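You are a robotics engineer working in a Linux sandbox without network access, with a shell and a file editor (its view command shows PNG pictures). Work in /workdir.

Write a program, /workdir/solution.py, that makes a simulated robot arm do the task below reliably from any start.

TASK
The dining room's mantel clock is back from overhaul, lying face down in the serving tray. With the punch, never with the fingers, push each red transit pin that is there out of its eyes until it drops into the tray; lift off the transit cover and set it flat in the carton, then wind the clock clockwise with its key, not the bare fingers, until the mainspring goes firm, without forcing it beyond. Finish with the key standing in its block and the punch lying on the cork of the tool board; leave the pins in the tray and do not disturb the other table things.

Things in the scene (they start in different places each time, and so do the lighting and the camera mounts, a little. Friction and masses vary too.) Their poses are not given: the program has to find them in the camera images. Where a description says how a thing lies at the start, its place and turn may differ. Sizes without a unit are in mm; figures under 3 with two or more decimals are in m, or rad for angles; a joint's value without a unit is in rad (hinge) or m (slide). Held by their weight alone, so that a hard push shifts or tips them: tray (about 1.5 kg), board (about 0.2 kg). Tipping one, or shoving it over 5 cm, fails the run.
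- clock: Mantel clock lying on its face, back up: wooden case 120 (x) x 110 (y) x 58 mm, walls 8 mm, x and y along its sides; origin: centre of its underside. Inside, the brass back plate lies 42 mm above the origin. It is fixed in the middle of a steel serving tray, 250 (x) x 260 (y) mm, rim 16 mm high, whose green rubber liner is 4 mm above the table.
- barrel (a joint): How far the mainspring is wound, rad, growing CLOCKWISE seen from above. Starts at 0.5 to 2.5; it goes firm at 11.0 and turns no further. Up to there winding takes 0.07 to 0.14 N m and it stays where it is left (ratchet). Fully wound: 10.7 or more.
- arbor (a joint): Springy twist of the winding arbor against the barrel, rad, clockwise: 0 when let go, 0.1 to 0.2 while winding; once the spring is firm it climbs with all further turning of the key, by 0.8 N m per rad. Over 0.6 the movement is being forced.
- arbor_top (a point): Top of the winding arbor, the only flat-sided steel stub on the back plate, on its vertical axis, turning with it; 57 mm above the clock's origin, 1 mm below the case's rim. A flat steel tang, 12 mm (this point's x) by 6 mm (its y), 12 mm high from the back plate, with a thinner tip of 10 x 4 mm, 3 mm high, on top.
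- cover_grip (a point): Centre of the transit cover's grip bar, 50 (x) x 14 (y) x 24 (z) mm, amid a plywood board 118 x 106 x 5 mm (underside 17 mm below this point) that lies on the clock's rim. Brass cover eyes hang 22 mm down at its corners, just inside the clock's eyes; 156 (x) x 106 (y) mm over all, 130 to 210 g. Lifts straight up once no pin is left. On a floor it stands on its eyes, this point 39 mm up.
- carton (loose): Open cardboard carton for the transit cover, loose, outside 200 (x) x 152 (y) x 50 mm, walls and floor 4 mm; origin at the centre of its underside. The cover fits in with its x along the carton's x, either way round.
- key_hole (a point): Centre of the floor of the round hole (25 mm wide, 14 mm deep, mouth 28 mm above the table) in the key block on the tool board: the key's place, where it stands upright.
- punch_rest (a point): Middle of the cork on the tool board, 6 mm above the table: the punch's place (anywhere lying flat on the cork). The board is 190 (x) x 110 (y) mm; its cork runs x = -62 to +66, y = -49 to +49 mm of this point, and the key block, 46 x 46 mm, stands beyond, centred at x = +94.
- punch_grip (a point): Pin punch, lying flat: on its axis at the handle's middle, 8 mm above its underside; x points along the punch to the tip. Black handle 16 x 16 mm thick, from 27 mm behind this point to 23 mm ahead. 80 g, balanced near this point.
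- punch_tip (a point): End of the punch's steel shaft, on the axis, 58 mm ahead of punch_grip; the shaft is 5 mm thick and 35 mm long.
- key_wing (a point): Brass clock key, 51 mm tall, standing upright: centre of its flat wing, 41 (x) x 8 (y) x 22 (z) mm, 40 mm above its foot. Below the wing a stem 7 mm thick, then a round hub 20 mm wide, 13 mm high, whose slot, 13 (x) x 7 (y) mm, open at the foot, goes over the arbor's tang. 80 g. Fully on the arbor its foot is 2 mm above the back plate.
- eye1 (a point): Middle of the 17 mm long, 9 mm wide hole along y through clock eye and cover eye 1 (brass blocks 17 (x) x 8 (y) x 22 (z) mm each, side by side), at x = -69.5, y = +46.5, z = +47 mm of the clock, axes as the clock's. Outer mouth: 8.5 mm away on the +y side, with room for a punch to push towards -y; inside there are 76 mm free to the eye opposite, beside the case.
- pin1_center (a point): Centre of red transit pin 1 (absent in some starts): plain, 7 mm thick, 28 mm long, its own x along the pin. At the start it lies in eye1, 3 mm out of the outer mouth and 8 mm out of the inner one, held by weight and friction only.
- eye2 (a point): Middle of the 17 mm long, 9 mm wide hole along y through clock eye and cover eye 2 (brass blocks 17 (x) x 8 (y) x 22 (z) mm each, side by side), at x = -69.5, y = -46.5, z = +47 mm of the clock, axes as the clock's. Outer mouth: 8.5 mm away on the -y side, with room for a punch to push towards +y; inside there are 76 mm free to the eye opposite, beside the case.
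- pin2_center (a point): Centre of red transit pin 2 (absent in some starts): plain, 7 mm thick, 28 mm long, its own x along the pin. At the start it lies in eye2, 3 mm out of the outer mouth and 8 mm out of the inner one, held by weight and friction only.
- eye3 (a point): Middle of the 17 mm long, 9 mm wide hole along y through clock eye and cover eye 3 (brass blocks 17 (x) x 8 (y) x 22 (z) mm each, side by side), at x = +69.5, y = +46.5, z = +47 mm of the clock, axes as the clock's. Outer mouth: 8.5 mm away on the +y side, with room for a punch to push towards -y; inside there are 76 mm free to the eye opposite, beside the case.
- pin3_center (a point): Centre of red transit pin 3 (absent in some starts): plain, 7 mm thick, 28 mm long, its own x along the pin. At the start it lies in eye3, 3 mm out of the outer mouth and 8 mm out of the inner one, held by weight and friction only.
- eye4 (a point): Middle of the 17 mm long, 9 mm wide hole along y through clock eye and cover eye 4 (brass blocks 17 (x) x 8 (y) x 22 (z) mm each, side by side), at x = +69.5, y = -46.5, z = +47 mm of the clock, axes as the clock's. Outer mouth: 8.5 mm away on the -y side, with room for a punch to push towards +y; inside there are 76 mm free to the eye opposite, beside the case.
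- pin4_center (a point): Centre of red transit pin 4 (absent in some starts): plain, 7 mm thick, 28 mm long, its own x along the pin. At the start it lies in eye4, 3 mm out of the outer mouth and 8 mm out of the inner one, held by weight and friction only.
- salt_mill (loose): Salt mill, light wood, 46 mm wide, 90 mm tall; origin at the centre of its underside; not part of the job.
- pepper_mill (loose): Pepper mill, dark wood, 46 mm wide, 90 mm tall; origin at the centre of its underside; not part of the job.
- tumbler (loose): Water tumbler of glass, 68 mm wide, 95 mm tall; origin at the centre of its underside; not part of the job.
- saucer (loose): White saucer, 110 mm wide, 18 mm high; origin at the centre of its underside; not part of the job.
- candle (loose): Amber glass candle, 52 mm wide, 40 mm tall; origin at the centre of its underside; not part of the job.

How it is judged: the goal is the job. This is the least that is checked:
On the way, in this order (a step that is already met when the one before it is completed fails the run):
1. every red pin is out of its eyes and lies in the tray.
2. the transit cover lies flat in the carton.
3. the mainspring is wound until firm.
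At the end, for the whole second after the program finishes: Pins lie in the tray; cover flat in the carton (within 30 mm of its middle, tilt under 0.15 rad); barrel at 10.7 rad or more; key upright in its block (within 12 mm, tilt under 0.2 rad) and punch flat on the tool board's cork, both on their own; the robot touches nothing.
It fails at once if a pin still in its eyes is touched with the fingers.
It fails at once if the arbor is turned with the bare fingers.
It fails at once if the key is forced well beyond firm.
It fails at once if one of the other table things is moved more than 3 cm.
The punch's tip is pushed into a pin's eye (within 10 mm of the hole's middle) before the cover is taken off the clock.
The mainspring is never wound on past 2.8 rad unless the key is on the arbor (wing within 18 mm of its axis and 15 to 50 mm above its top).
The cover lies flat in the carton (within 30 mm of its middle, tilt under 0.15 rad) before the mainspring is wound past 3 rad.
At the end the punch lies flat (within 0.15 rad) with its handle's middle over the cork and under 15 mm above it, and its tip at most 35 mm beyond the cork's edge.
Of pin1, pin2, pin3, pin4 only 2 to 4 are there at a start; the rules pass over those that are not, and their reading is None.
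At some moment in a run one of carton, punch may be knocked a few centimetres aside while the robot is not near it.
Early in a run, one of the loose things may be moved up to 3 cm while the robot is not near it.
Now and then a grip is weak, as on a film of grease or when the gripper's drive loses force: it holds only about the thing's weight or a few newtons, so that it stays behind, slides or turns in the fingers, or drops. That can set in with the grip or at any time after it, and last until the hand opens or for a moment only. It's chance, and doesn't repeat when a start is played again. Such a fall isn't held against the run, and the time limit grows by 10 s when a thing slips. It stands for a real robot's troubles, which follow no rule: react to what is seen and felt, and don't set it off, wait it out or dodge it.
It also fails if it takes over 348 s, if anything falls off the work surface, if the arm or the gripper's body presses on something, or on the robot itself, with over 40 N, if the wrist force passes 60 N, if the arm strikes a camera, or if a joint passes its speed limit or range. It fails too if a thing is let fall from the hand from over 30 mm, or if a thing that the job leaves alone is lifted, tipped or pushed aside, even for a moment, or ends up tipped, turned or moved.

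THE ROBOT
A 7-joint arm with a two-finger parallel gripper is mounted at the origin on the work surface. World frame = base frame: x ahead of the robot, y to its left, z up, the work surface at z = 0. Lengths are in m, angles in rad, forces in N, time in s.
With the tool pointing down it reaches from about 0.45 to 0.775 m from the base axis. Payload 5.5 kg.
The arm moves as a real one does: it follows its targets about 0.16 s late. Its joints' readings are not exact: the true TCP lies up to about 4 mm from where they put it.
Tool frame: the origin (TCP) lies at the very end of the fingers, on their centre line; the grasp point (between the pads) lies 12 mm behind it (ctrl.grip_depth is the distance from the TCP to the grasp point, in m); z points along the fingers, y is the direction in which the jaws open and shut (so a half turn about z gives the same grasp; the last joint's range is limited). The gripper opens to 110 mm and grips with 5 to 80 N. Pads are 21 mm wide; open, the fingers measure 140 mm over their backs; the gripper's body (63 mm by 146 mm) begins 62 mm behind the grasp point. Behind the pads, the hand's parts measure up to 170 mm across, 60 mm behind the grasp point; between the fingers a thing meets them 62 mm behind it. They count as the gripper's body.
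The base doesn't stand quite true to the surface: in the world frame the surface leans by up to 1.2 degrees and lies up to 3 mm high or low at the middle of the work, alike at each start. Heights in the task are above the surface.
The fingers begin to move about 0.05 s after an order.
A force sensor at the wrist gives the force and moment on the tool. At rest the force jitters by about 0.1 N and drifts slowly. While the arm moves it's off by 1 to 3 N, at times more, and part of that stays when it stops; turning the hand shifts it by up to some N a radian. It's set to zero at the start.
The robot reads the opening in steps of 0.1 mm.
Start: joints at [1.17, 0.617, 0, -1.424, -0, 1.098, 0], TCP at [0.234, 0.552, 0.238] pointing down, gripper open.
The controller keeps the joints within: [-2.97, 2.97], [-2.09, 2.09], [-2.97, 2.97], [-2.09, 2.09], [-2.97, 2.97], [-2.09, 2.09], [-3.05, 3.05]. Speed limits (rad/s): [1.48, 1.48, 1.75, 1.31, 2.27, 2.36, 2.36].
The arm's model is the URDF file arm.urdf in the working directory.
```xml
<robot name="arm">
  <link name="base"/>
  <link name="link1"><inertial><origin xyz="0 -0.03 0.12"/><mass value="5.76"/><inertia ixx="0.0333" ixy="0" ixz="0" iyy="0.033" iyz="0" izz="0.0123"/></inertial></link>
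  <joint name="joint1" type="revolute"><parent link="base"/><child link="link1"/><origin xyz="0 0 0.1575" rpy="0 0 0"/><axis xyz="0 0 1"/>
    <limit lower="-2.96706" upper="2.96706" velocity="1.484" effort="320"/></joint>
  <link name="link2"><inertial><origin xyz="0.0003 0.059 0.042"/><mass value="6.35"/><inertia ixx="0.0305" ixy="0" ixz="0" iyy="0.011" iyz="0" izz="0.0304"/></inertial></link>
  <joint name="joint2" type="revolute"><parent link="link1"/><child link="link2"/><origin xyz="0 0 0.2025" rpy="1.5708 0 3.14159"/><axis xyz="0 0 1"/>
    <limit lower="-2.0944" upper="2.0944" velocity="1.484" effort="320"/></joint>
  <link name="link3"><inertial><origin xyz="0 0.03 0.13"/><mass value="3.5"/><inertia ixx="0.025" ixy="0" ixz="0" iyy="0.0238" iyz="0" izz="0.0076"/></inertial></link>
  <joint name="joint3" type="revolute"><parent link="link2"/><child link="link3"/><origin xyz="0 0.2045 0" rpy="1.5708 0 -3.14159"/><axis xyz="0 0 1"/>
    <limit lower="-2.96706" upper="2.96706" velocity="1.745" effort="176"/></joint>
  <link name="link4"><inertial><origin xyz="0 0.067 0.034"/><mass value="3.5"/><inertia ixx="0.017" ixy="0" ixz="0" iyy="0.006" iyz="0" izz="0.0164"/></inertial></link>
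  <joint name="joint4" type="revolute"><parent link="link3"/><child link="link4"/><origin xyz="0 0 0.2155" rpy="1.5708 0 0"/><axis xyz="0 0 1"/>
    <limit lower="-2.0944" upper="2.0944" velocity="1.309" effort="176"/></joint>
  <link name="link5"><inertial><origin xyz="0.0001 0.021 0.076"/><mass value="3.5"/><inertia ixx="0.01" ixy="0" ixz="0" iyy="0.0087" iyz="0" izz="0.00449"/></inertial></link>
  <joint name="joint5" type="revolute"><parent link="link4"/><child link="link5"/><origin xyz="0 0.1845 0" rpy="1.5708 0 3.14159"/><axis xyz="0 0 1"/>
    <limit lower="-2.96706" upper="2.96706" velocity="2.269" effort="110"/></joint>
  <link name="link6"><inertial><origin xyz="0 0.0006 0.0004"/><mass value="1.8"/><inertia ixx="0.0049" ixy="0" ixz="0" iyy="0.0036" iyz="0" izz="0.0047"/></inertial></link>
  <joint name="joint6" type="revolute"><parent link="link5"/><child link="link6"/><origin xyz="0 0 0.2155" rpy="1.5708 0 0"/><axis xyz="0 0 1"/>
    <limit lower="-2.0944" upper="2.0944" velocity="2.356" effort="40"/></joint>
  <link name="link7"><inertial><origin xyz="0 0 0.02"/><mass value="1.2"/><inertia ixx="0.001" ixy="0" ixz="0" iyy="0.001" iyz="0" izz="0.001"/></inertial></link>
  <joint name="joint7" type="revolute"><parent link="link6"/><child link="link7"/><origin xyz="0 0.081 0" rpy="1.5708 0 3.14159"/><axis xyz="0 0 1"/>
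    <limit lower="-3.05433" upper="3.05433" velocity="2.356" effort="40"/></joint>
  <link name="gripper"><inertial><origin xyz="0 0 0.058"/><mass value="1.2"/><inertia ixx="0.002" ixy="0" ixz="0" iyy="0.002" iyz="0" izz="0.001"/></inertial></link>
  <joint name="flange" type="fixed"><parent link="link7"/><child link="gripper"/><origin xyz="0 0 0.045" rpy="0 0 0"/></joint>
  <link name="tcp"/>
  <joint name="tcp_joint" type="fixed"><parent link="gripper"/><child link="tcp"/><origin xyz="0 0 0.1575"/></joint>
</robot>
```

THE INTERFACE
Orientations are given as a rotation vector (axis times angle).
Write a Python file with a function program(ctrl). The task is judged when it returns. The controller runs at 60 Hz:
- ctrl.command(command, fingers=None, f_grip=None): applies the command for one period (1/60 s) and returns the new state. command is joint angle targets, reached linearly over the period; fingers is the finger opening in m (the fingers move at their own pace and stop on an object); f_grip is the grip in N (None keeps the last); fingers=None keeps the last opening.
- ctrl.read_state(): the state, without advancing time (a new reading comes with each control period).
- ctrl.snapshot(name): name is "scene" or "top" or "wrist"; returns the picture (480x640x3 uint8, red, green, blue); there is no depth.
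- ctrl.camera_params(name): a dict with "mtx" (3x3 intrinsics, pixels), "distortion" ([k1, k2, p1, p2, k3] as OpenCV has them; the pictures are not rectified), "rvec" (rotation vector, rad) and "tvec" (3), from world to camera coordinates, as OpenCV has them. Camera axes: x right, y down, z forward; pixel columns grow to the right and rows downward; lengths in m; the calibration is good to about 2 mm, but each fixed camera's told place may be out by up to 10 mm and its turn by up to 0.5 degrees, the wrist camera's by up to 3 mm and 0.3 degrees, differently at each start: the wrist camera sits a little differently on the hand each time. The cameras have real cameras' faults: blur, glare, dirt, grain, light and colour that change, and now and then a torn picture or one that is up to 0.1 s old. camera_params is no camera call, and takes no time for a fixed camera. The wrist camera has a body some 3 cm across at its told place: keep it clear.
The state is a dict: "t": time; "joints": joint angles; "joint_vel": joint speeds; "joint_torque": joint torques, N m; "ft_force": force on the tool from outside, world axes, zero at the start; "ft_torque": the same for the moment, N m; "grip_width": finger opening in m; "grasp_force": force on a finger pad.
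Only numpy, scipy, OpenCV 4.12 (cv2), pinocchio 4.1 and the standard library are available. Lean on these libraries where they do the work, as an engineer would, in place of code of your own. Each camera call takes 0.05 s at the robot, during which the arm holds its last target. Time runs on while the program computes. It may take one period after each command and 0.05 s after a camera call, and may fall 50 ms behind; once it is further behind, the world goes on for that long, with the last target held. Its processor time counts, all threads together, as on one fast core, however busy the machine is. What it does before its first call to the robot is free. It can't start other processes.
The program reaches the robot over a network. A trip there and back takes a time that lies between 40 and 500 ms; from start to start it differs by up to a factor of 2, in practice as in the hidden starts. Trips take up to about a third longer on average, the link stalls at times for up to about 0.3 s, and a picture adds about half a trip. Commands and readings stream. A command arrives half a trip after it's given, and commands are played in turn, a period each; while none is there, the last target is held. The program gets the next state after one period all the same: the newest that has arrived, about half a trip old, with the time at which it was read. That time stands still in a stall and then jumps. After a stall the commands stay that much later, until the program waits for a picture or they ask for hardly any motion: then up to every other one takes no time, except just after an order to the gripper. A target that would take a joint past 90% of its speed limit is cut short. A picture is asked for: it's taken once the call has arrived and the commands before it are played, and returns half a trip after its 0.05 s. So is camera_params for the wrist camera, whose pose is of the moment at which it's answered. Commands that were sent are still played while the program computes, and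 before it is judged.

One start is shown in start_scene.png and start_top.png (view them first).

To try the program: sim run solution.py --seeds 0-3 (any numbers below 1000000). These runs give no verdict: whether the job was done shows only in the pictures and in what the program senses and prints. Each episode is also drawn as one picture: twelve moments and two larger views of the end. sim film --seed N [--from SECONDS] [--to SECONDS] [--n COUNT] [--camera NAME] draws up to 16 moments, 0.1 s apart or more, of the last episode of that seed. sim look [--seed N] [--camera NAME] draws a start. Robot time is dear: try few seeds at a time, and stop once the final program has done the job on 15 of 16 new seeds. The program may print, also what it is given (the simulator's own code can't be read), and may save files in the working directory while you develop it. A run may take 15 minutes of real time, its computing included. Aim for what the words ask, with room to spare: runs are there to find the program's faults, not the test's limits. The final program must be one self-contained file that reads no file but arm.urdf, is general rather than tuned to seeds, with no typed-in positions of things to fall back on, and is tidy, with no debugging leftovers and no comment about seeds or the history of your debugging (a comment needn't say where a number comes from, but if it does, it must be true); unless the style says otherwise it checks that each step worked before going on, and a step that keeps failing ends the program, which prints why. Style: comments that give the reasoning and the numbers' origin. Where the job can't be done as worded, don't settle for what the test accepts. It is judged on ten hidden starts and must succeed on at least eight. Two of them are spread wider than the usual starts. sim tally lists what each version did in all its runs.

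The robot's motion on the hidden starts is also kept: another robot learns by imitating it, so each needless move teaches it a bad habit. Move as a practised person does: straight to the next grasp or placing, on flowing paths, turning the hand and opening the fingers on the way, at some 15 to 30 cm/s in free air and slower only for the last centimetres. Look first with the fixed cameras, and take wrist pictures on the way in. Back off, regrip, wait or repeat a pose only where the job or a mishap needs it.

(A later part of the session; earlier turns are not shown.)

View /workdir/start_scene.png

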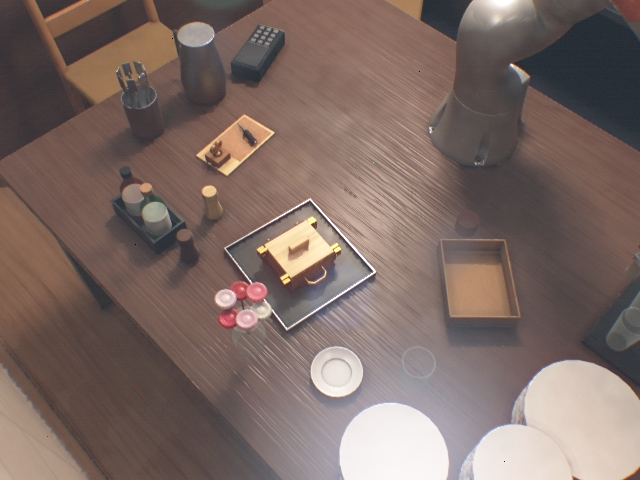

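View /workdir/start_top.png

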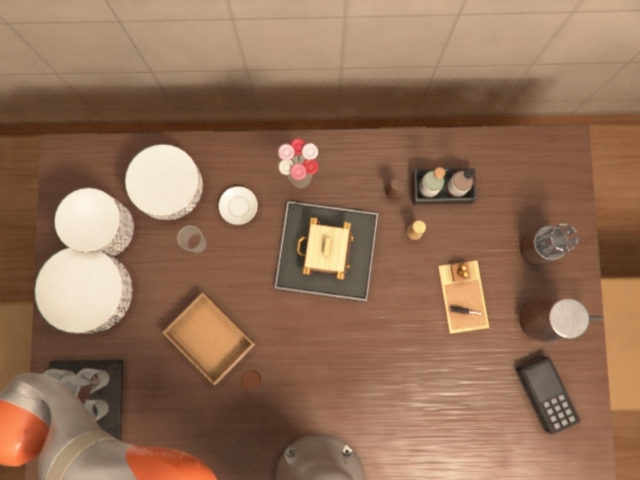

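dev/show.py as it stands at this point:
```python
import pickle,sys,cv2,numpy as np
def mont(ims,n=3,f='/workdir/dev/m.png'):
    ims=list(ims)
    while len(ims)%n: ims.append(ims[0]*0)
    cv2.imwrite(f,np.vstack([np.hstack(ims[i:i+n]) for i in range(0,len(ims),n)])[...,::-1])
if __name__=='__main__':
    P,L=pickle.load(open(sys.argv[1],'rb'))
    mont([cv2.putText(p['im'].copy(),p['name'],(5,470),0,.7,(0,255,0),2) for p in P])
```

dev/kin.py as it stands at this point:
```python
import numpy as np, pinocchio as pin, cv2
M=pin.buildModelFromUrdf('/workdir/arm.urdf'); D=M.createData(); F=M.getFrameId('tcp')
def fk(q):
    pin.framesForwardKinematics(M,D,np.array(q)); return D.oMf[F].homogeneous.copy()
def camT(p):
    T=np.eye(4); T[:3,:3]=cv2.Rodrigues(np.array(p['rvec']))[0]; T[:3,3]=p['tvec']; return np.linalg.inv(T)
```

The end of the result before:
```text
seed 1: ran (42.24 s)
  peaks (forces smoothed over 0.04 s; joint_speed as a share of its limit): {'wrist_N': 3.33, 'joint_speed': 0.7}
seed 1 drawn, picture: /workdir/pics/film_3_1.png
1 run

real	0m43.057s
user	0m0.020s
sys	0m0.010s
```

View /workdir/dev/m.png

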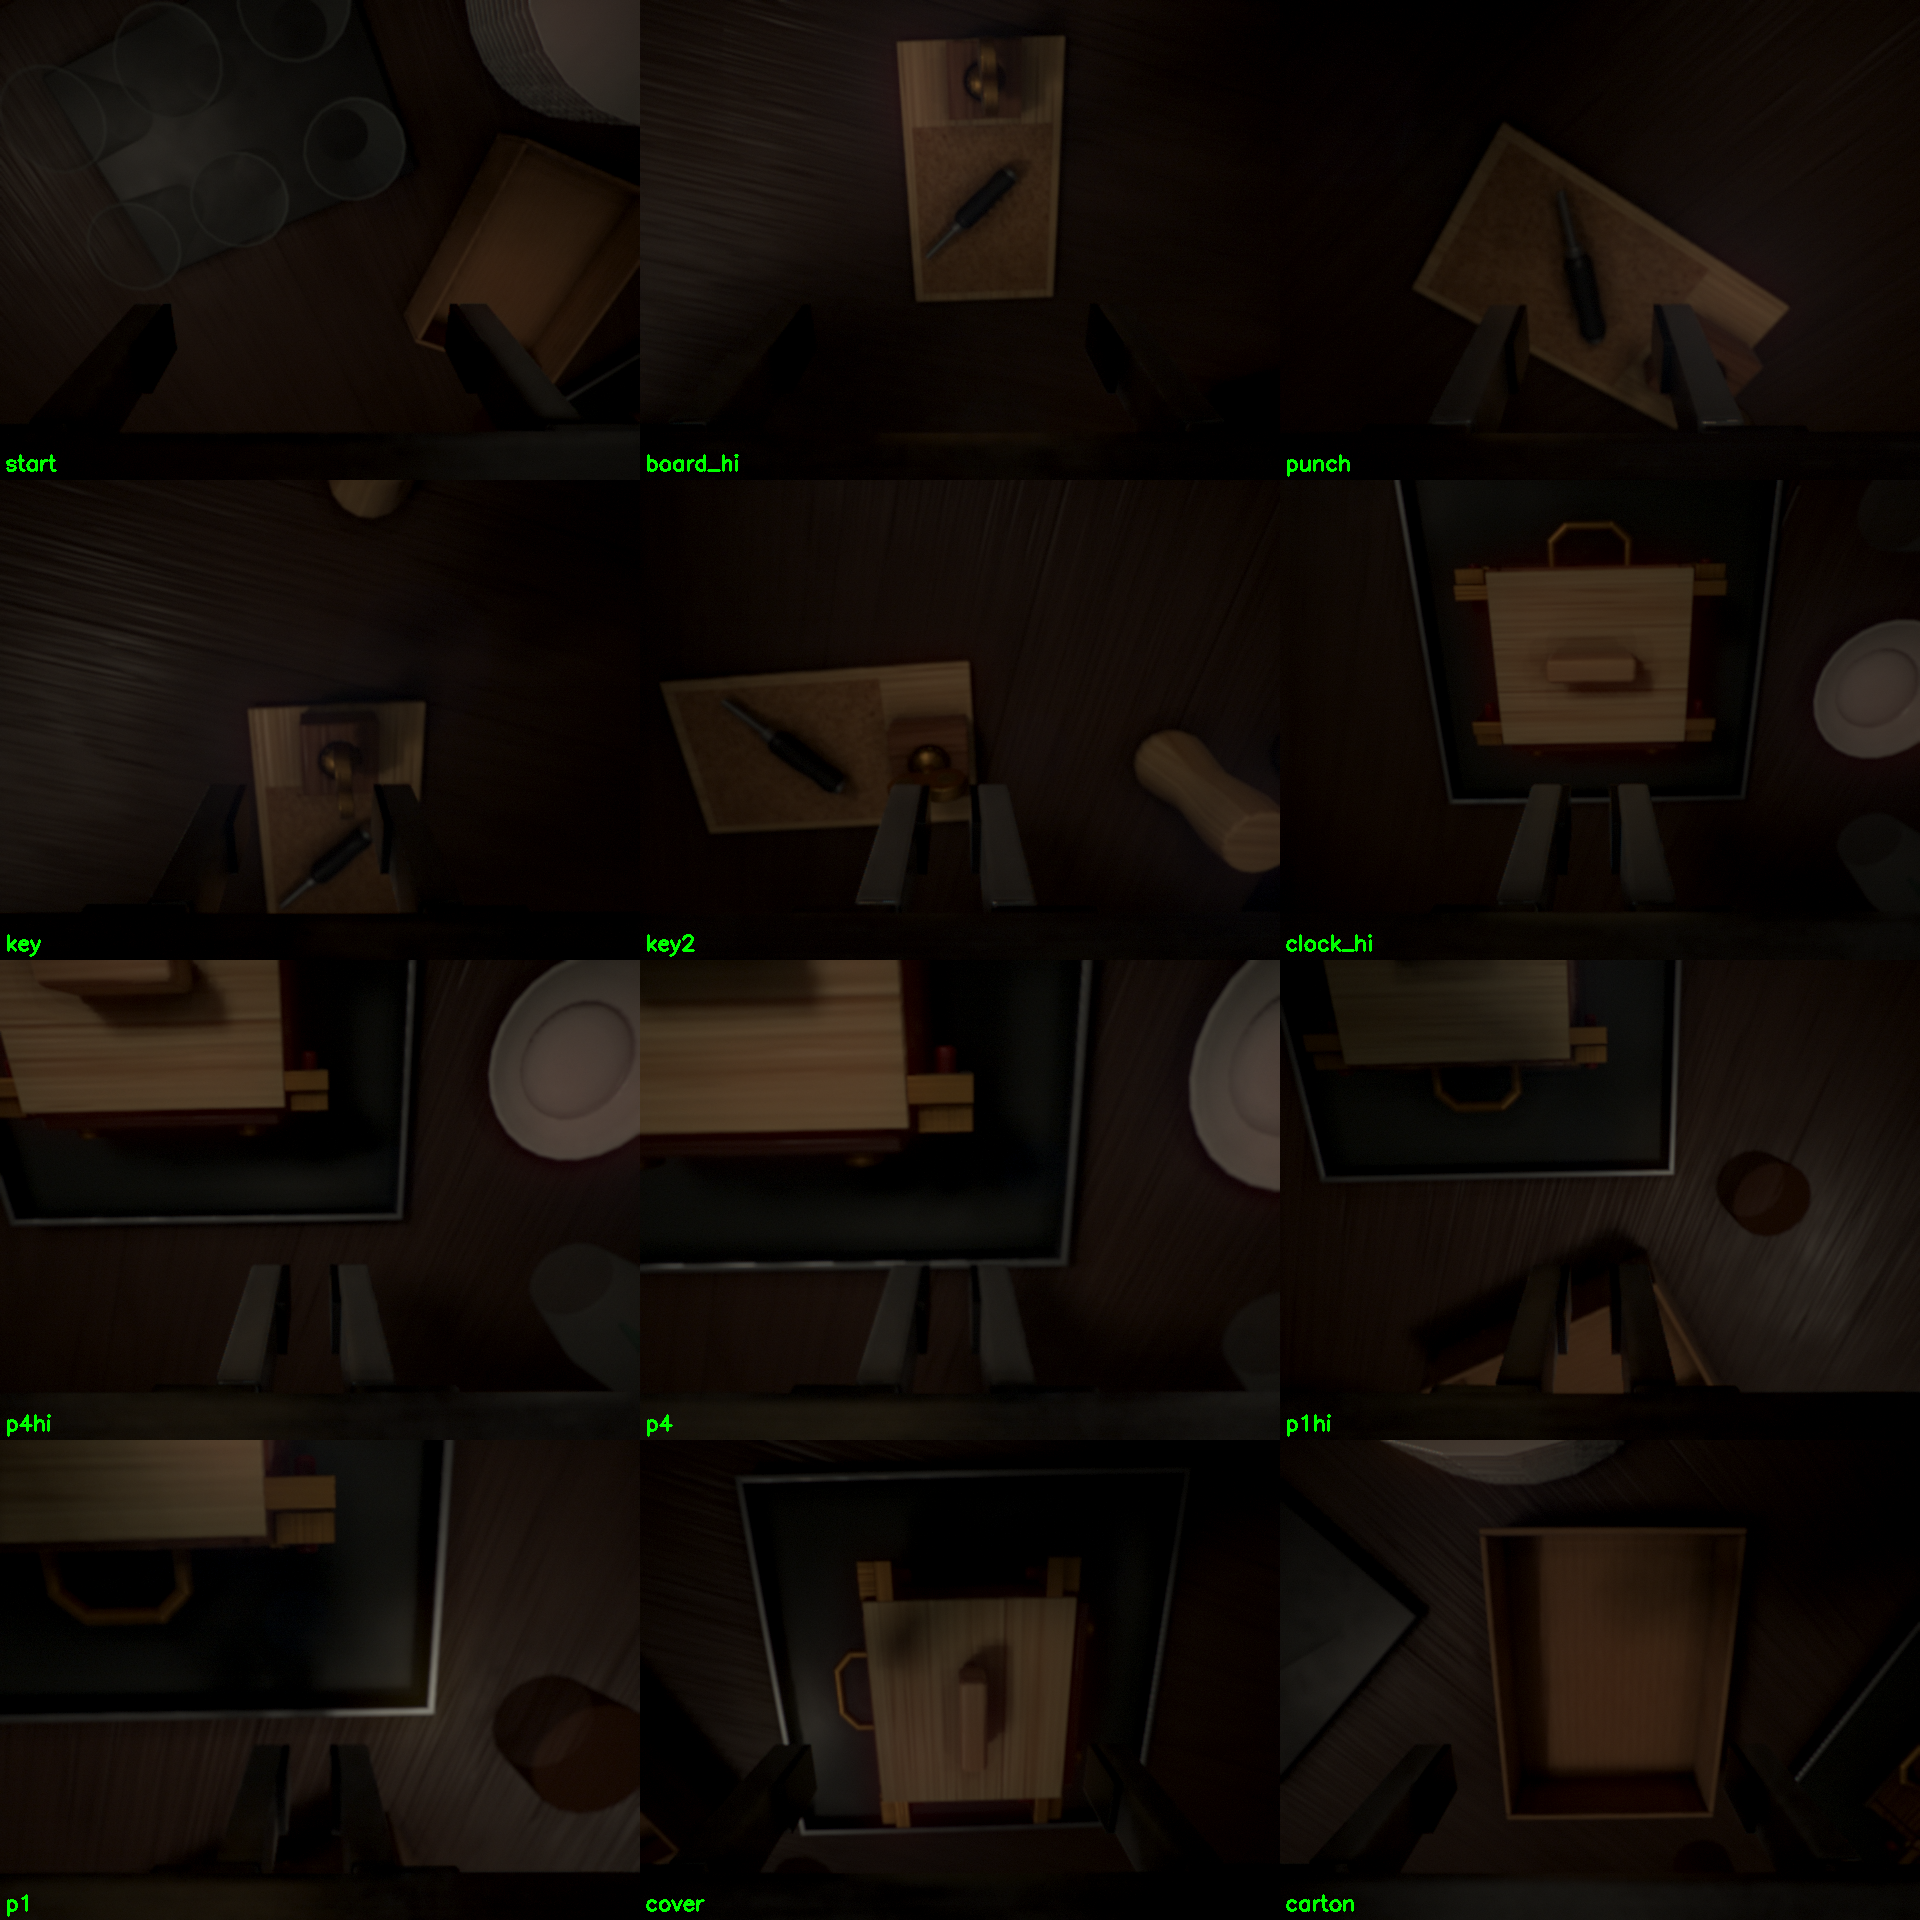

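```bash
cd /workdir/dev; python3 -c "
from show import *
P,L=pickle.load(open('data/s1.pkl','rb'))
P={p['name']:p['im'] for p in P}
g=lambda im:(np.clip((im/110.)**.6,0,1)*255).astype('u1')
def z(n,x,y,w=240): return cv2.resize(g(P[n])[y:y+w*3//4,x:x+w],(960,720),interpolation=cv2.INTER_CUBIC)
mont([z('punch',180,170),z('key',220,210),z('key2',180,210),z('p4',180,40),z('p1',170,0),z('clock_hi',150,30,320)],2)"
```

View /workdir/dev/m.png

View /workdir/pics/film_3_1.png

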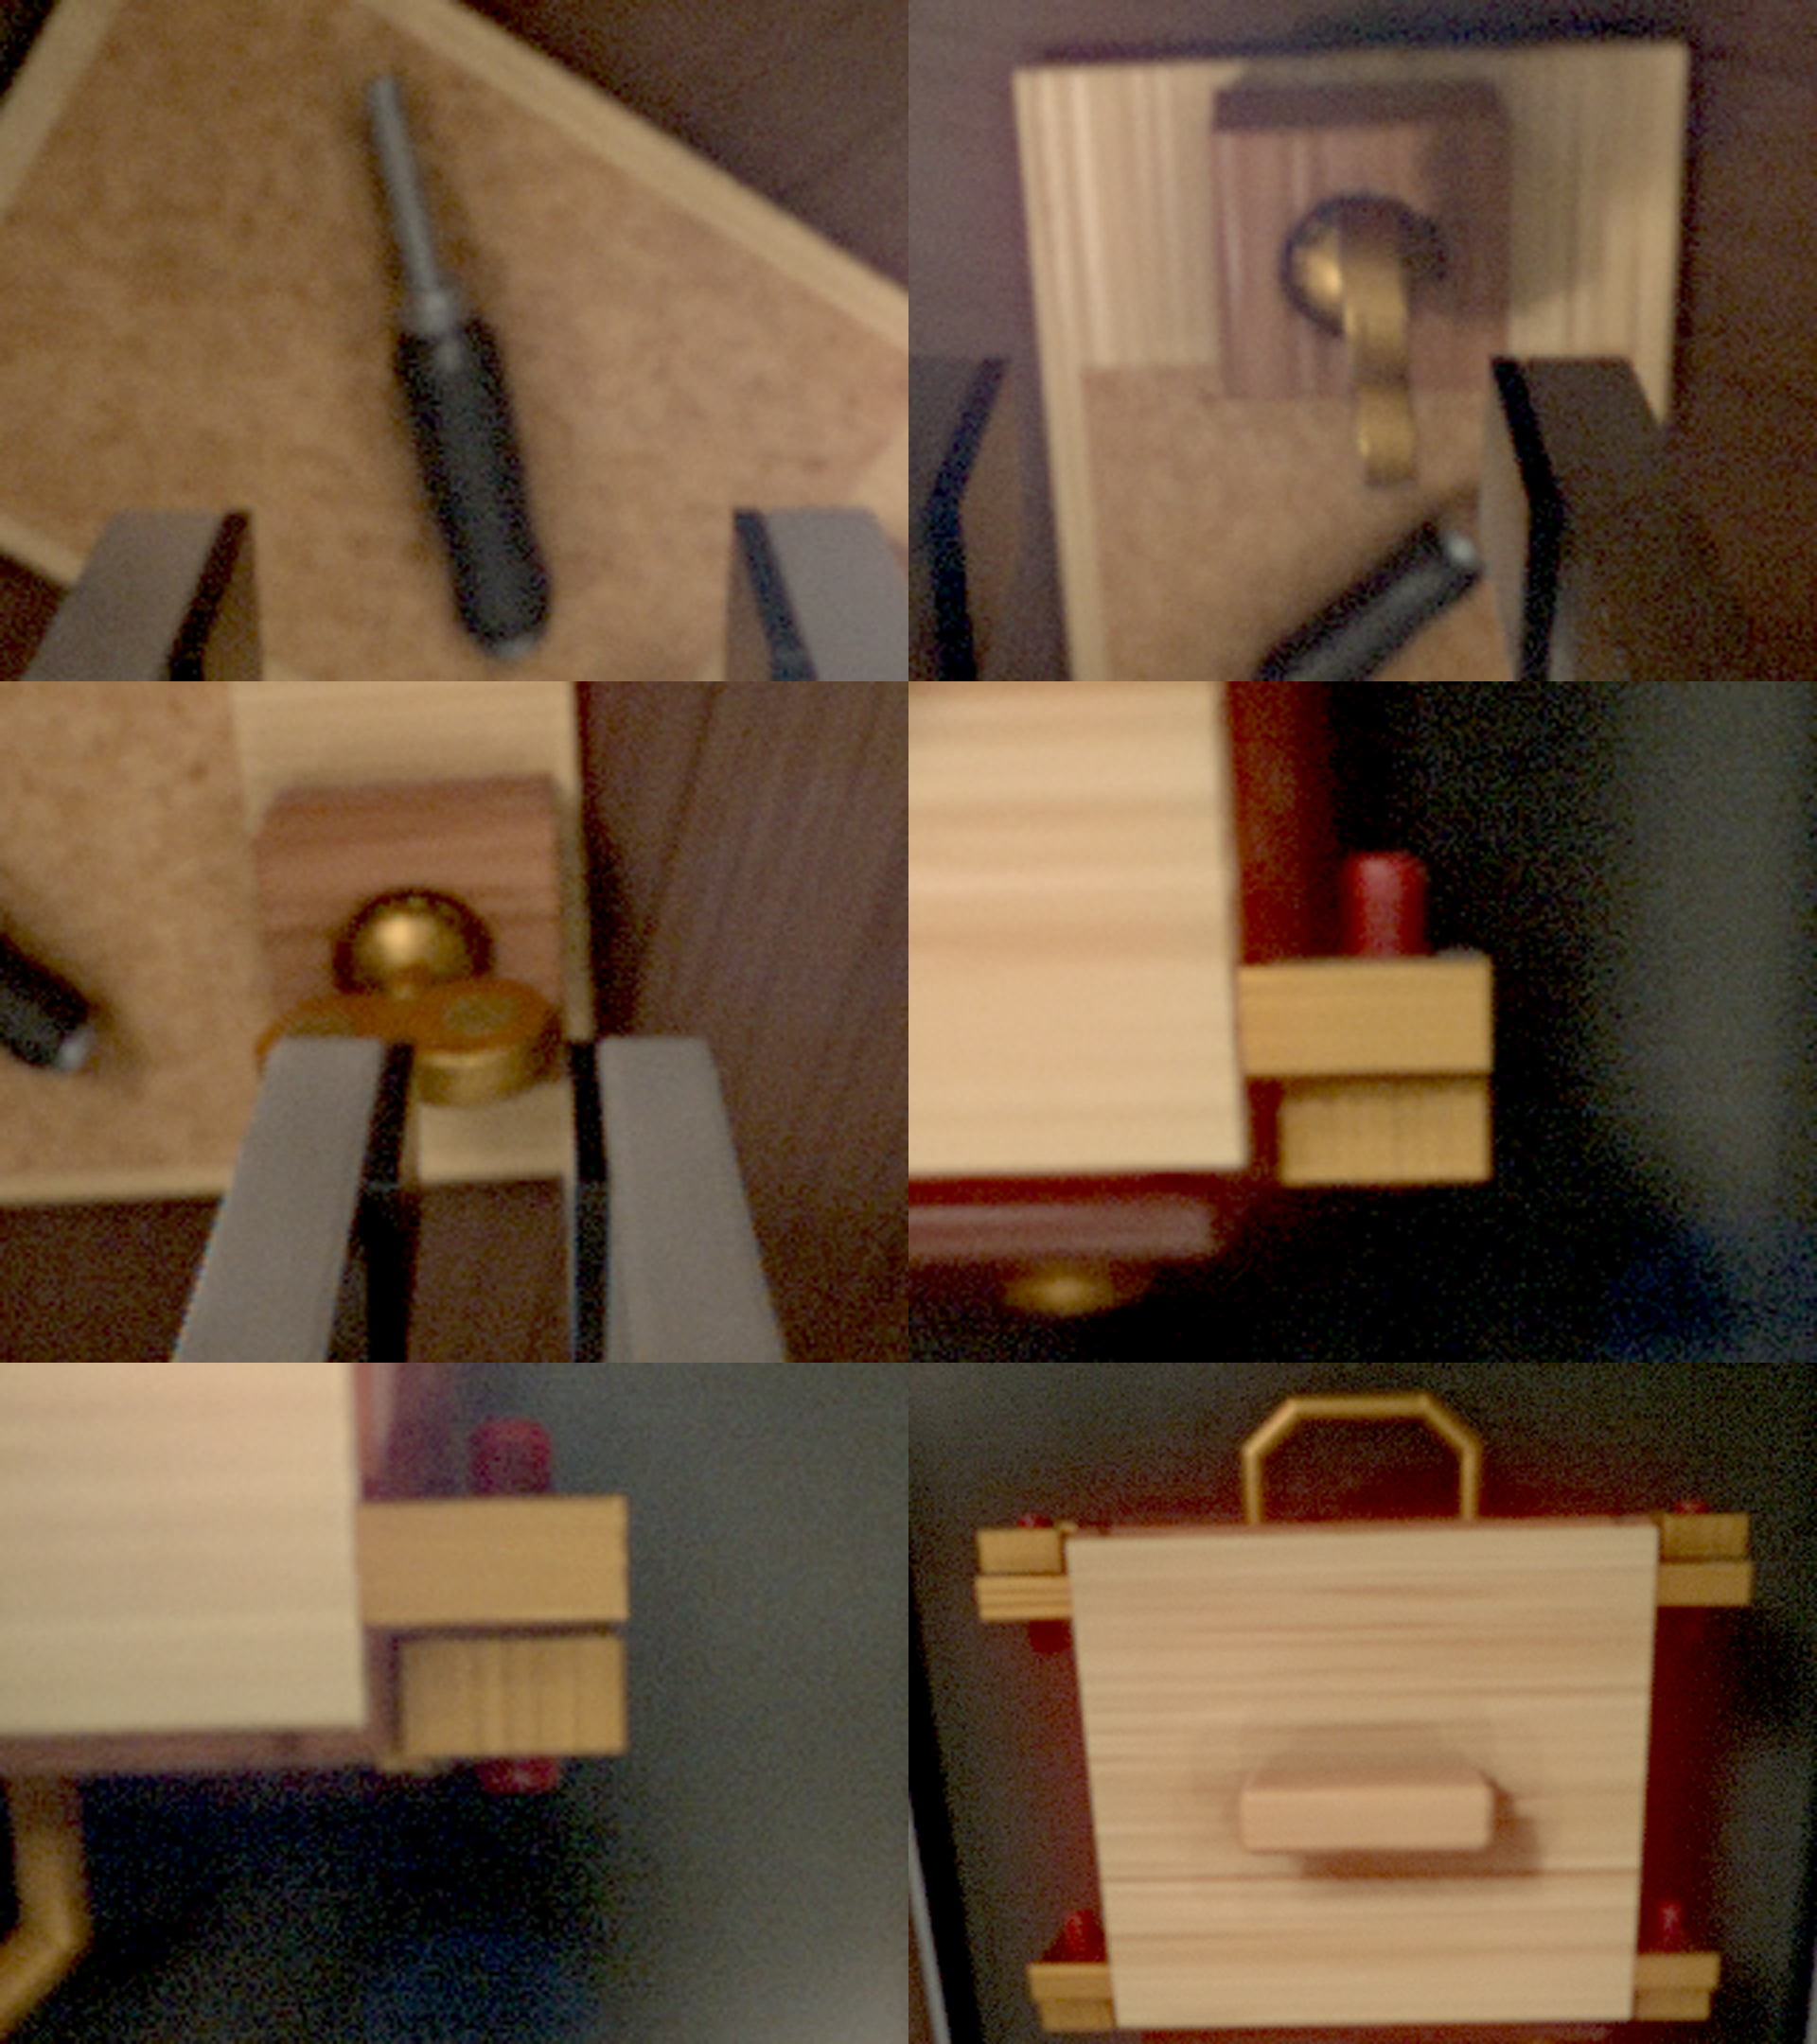

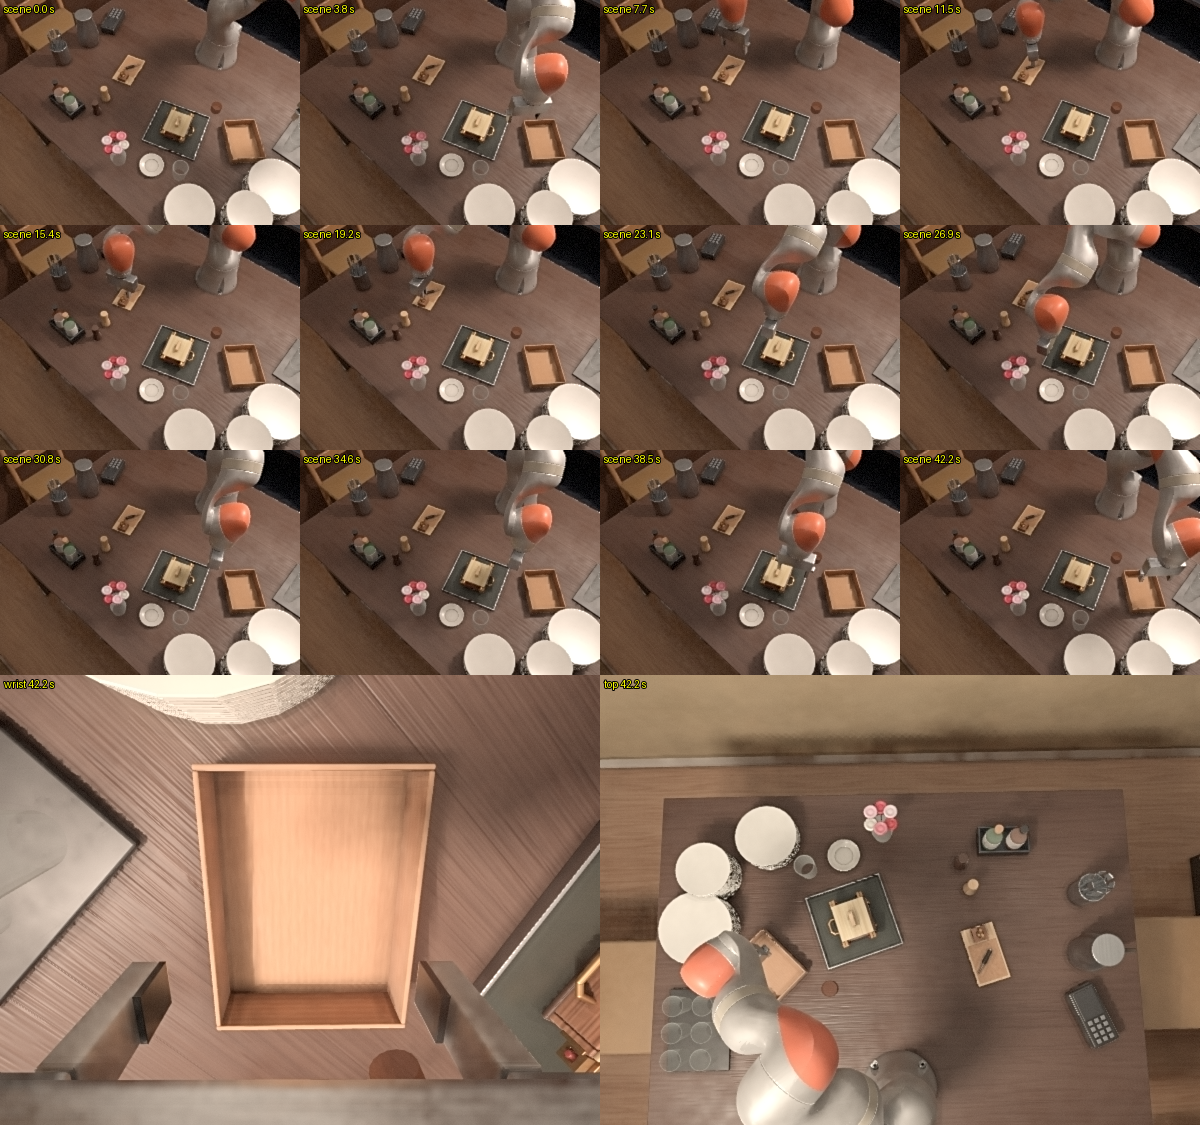

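```bash
cd /workdir/dev; cat > ba.py <<'E'
from kin import *
from show import mont
import pickle,sys
from scipy.optimize import least_squares
np.set_printoptions(precision=4,suppress=True,linewidth=150)
def se3(v):
    T=np.eye(4);T[:3,:3]=pin.exp3(np.array(v[3:6],float));T[:3,3]=v[:3];return T
def xf(T,P): return P@T[:3,:3].T+T[:3,3]
def pr(Pc,K,d,fs=1):
    x=Pc[...,0]/Pc[...,2];y=Pc[...,1]/Pc[...,2];r=x*x+y*y;k=1+r*(d[0]+r*(d[1]+r*d[4]))
    return np.stack([K[0,0]*fs*(x*k+2*d[2]*x*y+d[3]*(r+2*x*x))+K[0,2],K[1,1]*fs*(y*k+d[2]*(r+2*y*y)+2*d[3]*x*y)+K[1,2]],-1)
def seg(a,b,out,h,step=4,tag=0,m=1.5):
    a=np.array(a,float);b=np.array(b,float);L=np.linalg.norm(b-a);t=(b-a)/L;n=max(2,int(L/step))
    return [np.r_[(a+t*s)/1e3,t,out,h/1e3,tag] for s in np.linspace(m,L-m,n)]
E=[]
for sx in(1,-1):
    E+=seg([59*sx,-36,63],[59*sx,36,63],[sx,0,0],5,tag=0)
    E+=seg([-57,53*sx,63],[57,53*sx,63],[0,sx,0],5,tag=1)
    for sy in(1,-1):
        E+=seg([78*sx,38*sy,63],[78*sx,46*sy,63],[sx,0,0],27,2,2)
        E+=seg([78*sx,47*sy,58],[78*sx,55*sy,58],[sx,0,0],22,2,3)
        E+=seg([62*sx,55*sy,58],[78*sx,55*sy,58],[0,sy,0],22,2,4)
        E+=seg([62*sx,38*sy,63],[78*sx,38*sy,63],[0,-sy,0],27,2,5)
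    E+=seg([125*sx,-125,12],[125*sx,125,12],[sx,0,0],0,8,6)
    E+=seg([-120,130*sx,12],[120,130*sx,12],[0,sx,0],0,8,7)
E=np.array(E)
if __name__=='__main__':
  P,L=pickle.load(open('data/s1.pkl','rb'))
  V=[p for p in P if p['name'] in('clock_hi','p4hi','p4','p1hi','p1','cover')]
  K=V[0]['p']['mtx'];d=V[0]['p']['distortion']
  for v in V:
    v['H']=fk(v['s']['joints']);v['M']=np.linalg.inv(v['H'])@camT(v['p']); v['g']=cv2.GaussianBlur(v['im'].astype('f')@np.float32([.4,.5,.1]),(0,0),.7)
    print(v['M'][:3,3]*1e3,(v['H'][:3,3]-fk(v['q'])[:3,3])*1e3)
  x=np.zeros(15);x[:6]=[.537,.15,.004,0,0,.305]
  def cam(v,x): return np.linalg.inv(v['H']@se3(x[6:12])@v['M'])@se3(x[:6])
  for R in(16,16,10,6,4,3,3):
    obs=[]
    for v in V:
        C=cam(v,x);c=np.linalg.inv(C)[:3,3];e=E[E[:,10]<6]
        f=lambda p:pr(xf(C,p),K,d)
        u=f(e[:,:3]);t=f(e[:,:3]+1e-3*e[:,3:6])-u;t/=np.linalg.norm(t,axis=1)[:,None];n=t[:,::-1]*[1,-1]
        n*=np.sign(((f(e[:,:3]+1e-3*e[:,6:9])-u)*n).sum(1))[:,None]
        side=((f(e[:,:3]-e[:,9:10]*[0,0,1])-u)*n).sum(1)
        ok=(side<.7)&(u[:,0]>5)&(u[:,0]<635)&(u[:,1]>5)&(u[:,1]<(300 if v['name']!='cover' else 420))
        e,u,t,n=e[ok],u[ok],t[ok],n[ok]
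        s=np.arange(-R-1,R+1.1,.5)
        pf=0
        for k in(-2,-1,0,1,2):
            m=(u[:,None]+n[:,None]*s[:,None]+k*t[:,None]).astype('f');pf=pf+cv2.remap(v['g'],m[...,0],m[...,1],cv2.INTER_CUBIC)
        g=pf[:,:-2]-pf[:,2:];i=g[:,1:-1].argmax(1)+1;r=np.arange(len(i))
        o=s[i+1]+.5*np.clip(.5*(g[r,i-1]-g[r,i+1])/(g[r,i-1]-2*g[r,i]+g[r,i+1]-1e-9),-1,1)
        obs.append((e,u+n*o[:,None],n))
    def res(x,split=False):
        r=[((pr(xf(cam(v,x),e[:,:3]),K,d,1+x[13])-u)*n).sum(1)+x[12] for v,(e,u,n) in zip(V,obs)]
        return r if split else np.r_[np.concatenate(r),x[6:9]/.003,x[9:12]/.005,x[12:14]/[1,.01],x[14]]
    x=least_squares(res,x,loss='soft_l1',f_scale=.5,x_scale='jac').x
  print(x[:3]*1e3,x[3:6],x[6:9]*1e3,x[9:])
  ims=[]
  for v,r,(e,u,n) in zip(V,res(x,1),obs):
    print(v['name'],np.array([np.median(r[e[:,10]==k]) if (e[:,10]==k).any() else np.nan for k in range(6)]),np.median(abs(r)))
    def r1(y): return np.r_[((pr(xf(cam(v,np.r_[x[:3]+y,x[3:]]),e[:,:3]),K,d,1+x[13])-u)*n).sum(1)+x[12]]
    print('   own',least_squares(r1,np.zeros(3),loss='soft_l1',f_scale=.5,x_scale='jac').x*1e3)
    im=cv2.resize((np.clip((v['im']/110.)**.6,0,1)*255).astype('u1'),None,fx=1.5,fy=1.5)
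    for p in pr(xf(cam(v,x),E[:,:3]),K,d,1+x[13]): cv2.circle(im,tuple(np.round(p*1.5+.25).astype(int)),1,(0,255,0),-1)
    ims.append(im)
  mont(ims,2)
  pickle.dump(x,open('x1.pkl','wb'))
E
python3 ba.py
```

View /workdir/dev/m.png

```text
[ -85.038    -1.3857 -138.1735] [ 0.0122  0.0117 -0.    ]
[ -85.0658   -1.4036 -138.1686] [ 0.0037 -0.0169  0.0047]
[ -85.0148   -1.3806 -138.1571] [0.0237 0.0344 0.0237]
[ -85.0562   -1.4022 -138.1829] [-0.0058  0.0193 -0.0032]
[ -85.029    -1.4057 -138.1778] [ 0.0206 -0.0042  0.0013]
[ -85.0348   -1.4182 -138.167 ] [0.0073 0.0212 0.0062]
[543.1343 141.4885   4.9406] [-0.0505 -0.0255  0.2873] [-4.0598  1.8107 -0.0163] [ 0.01   -0.0163  0.0378  0.5193  0.0084  0.    ]
clock_hi [-0.722   0.4382 -0.7213  0.0307 -0.1373     nan] 0.8811098685181361
   own [-0.6745 -0.5927 -0.3991]
p4hi [ 1.0444  1.4976 -0.8569 -0.4361  1.6226 -0.7651] 1.4291081305162117
   own [ 0.1069  0.6462 -0.5265]
p4 [    nan -0.1588 -0.1427  0.6927  0.4511  1.3327] 0.31562134286384325
   own [-0.1198 -0.097   0.0555]
p1hi [ 0.3113 -1.1187  0.0392  1.9176 -1.27   -1.1109] 1.2338651121572128
   own [ 0.073   0.2693 -0.3847]
p1 [    nan  0.0495  1.1258 -1.0487 -0.8044  0.2974] 1.1645579146255987
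   own [ 0.2161  0.1542 -0.0381]
cover [ 2.4671 -1.624   0.5298  0.382  -1.147      nan] 1.4928590908981547
   own [2.7859 0.4219 2.4314]
```

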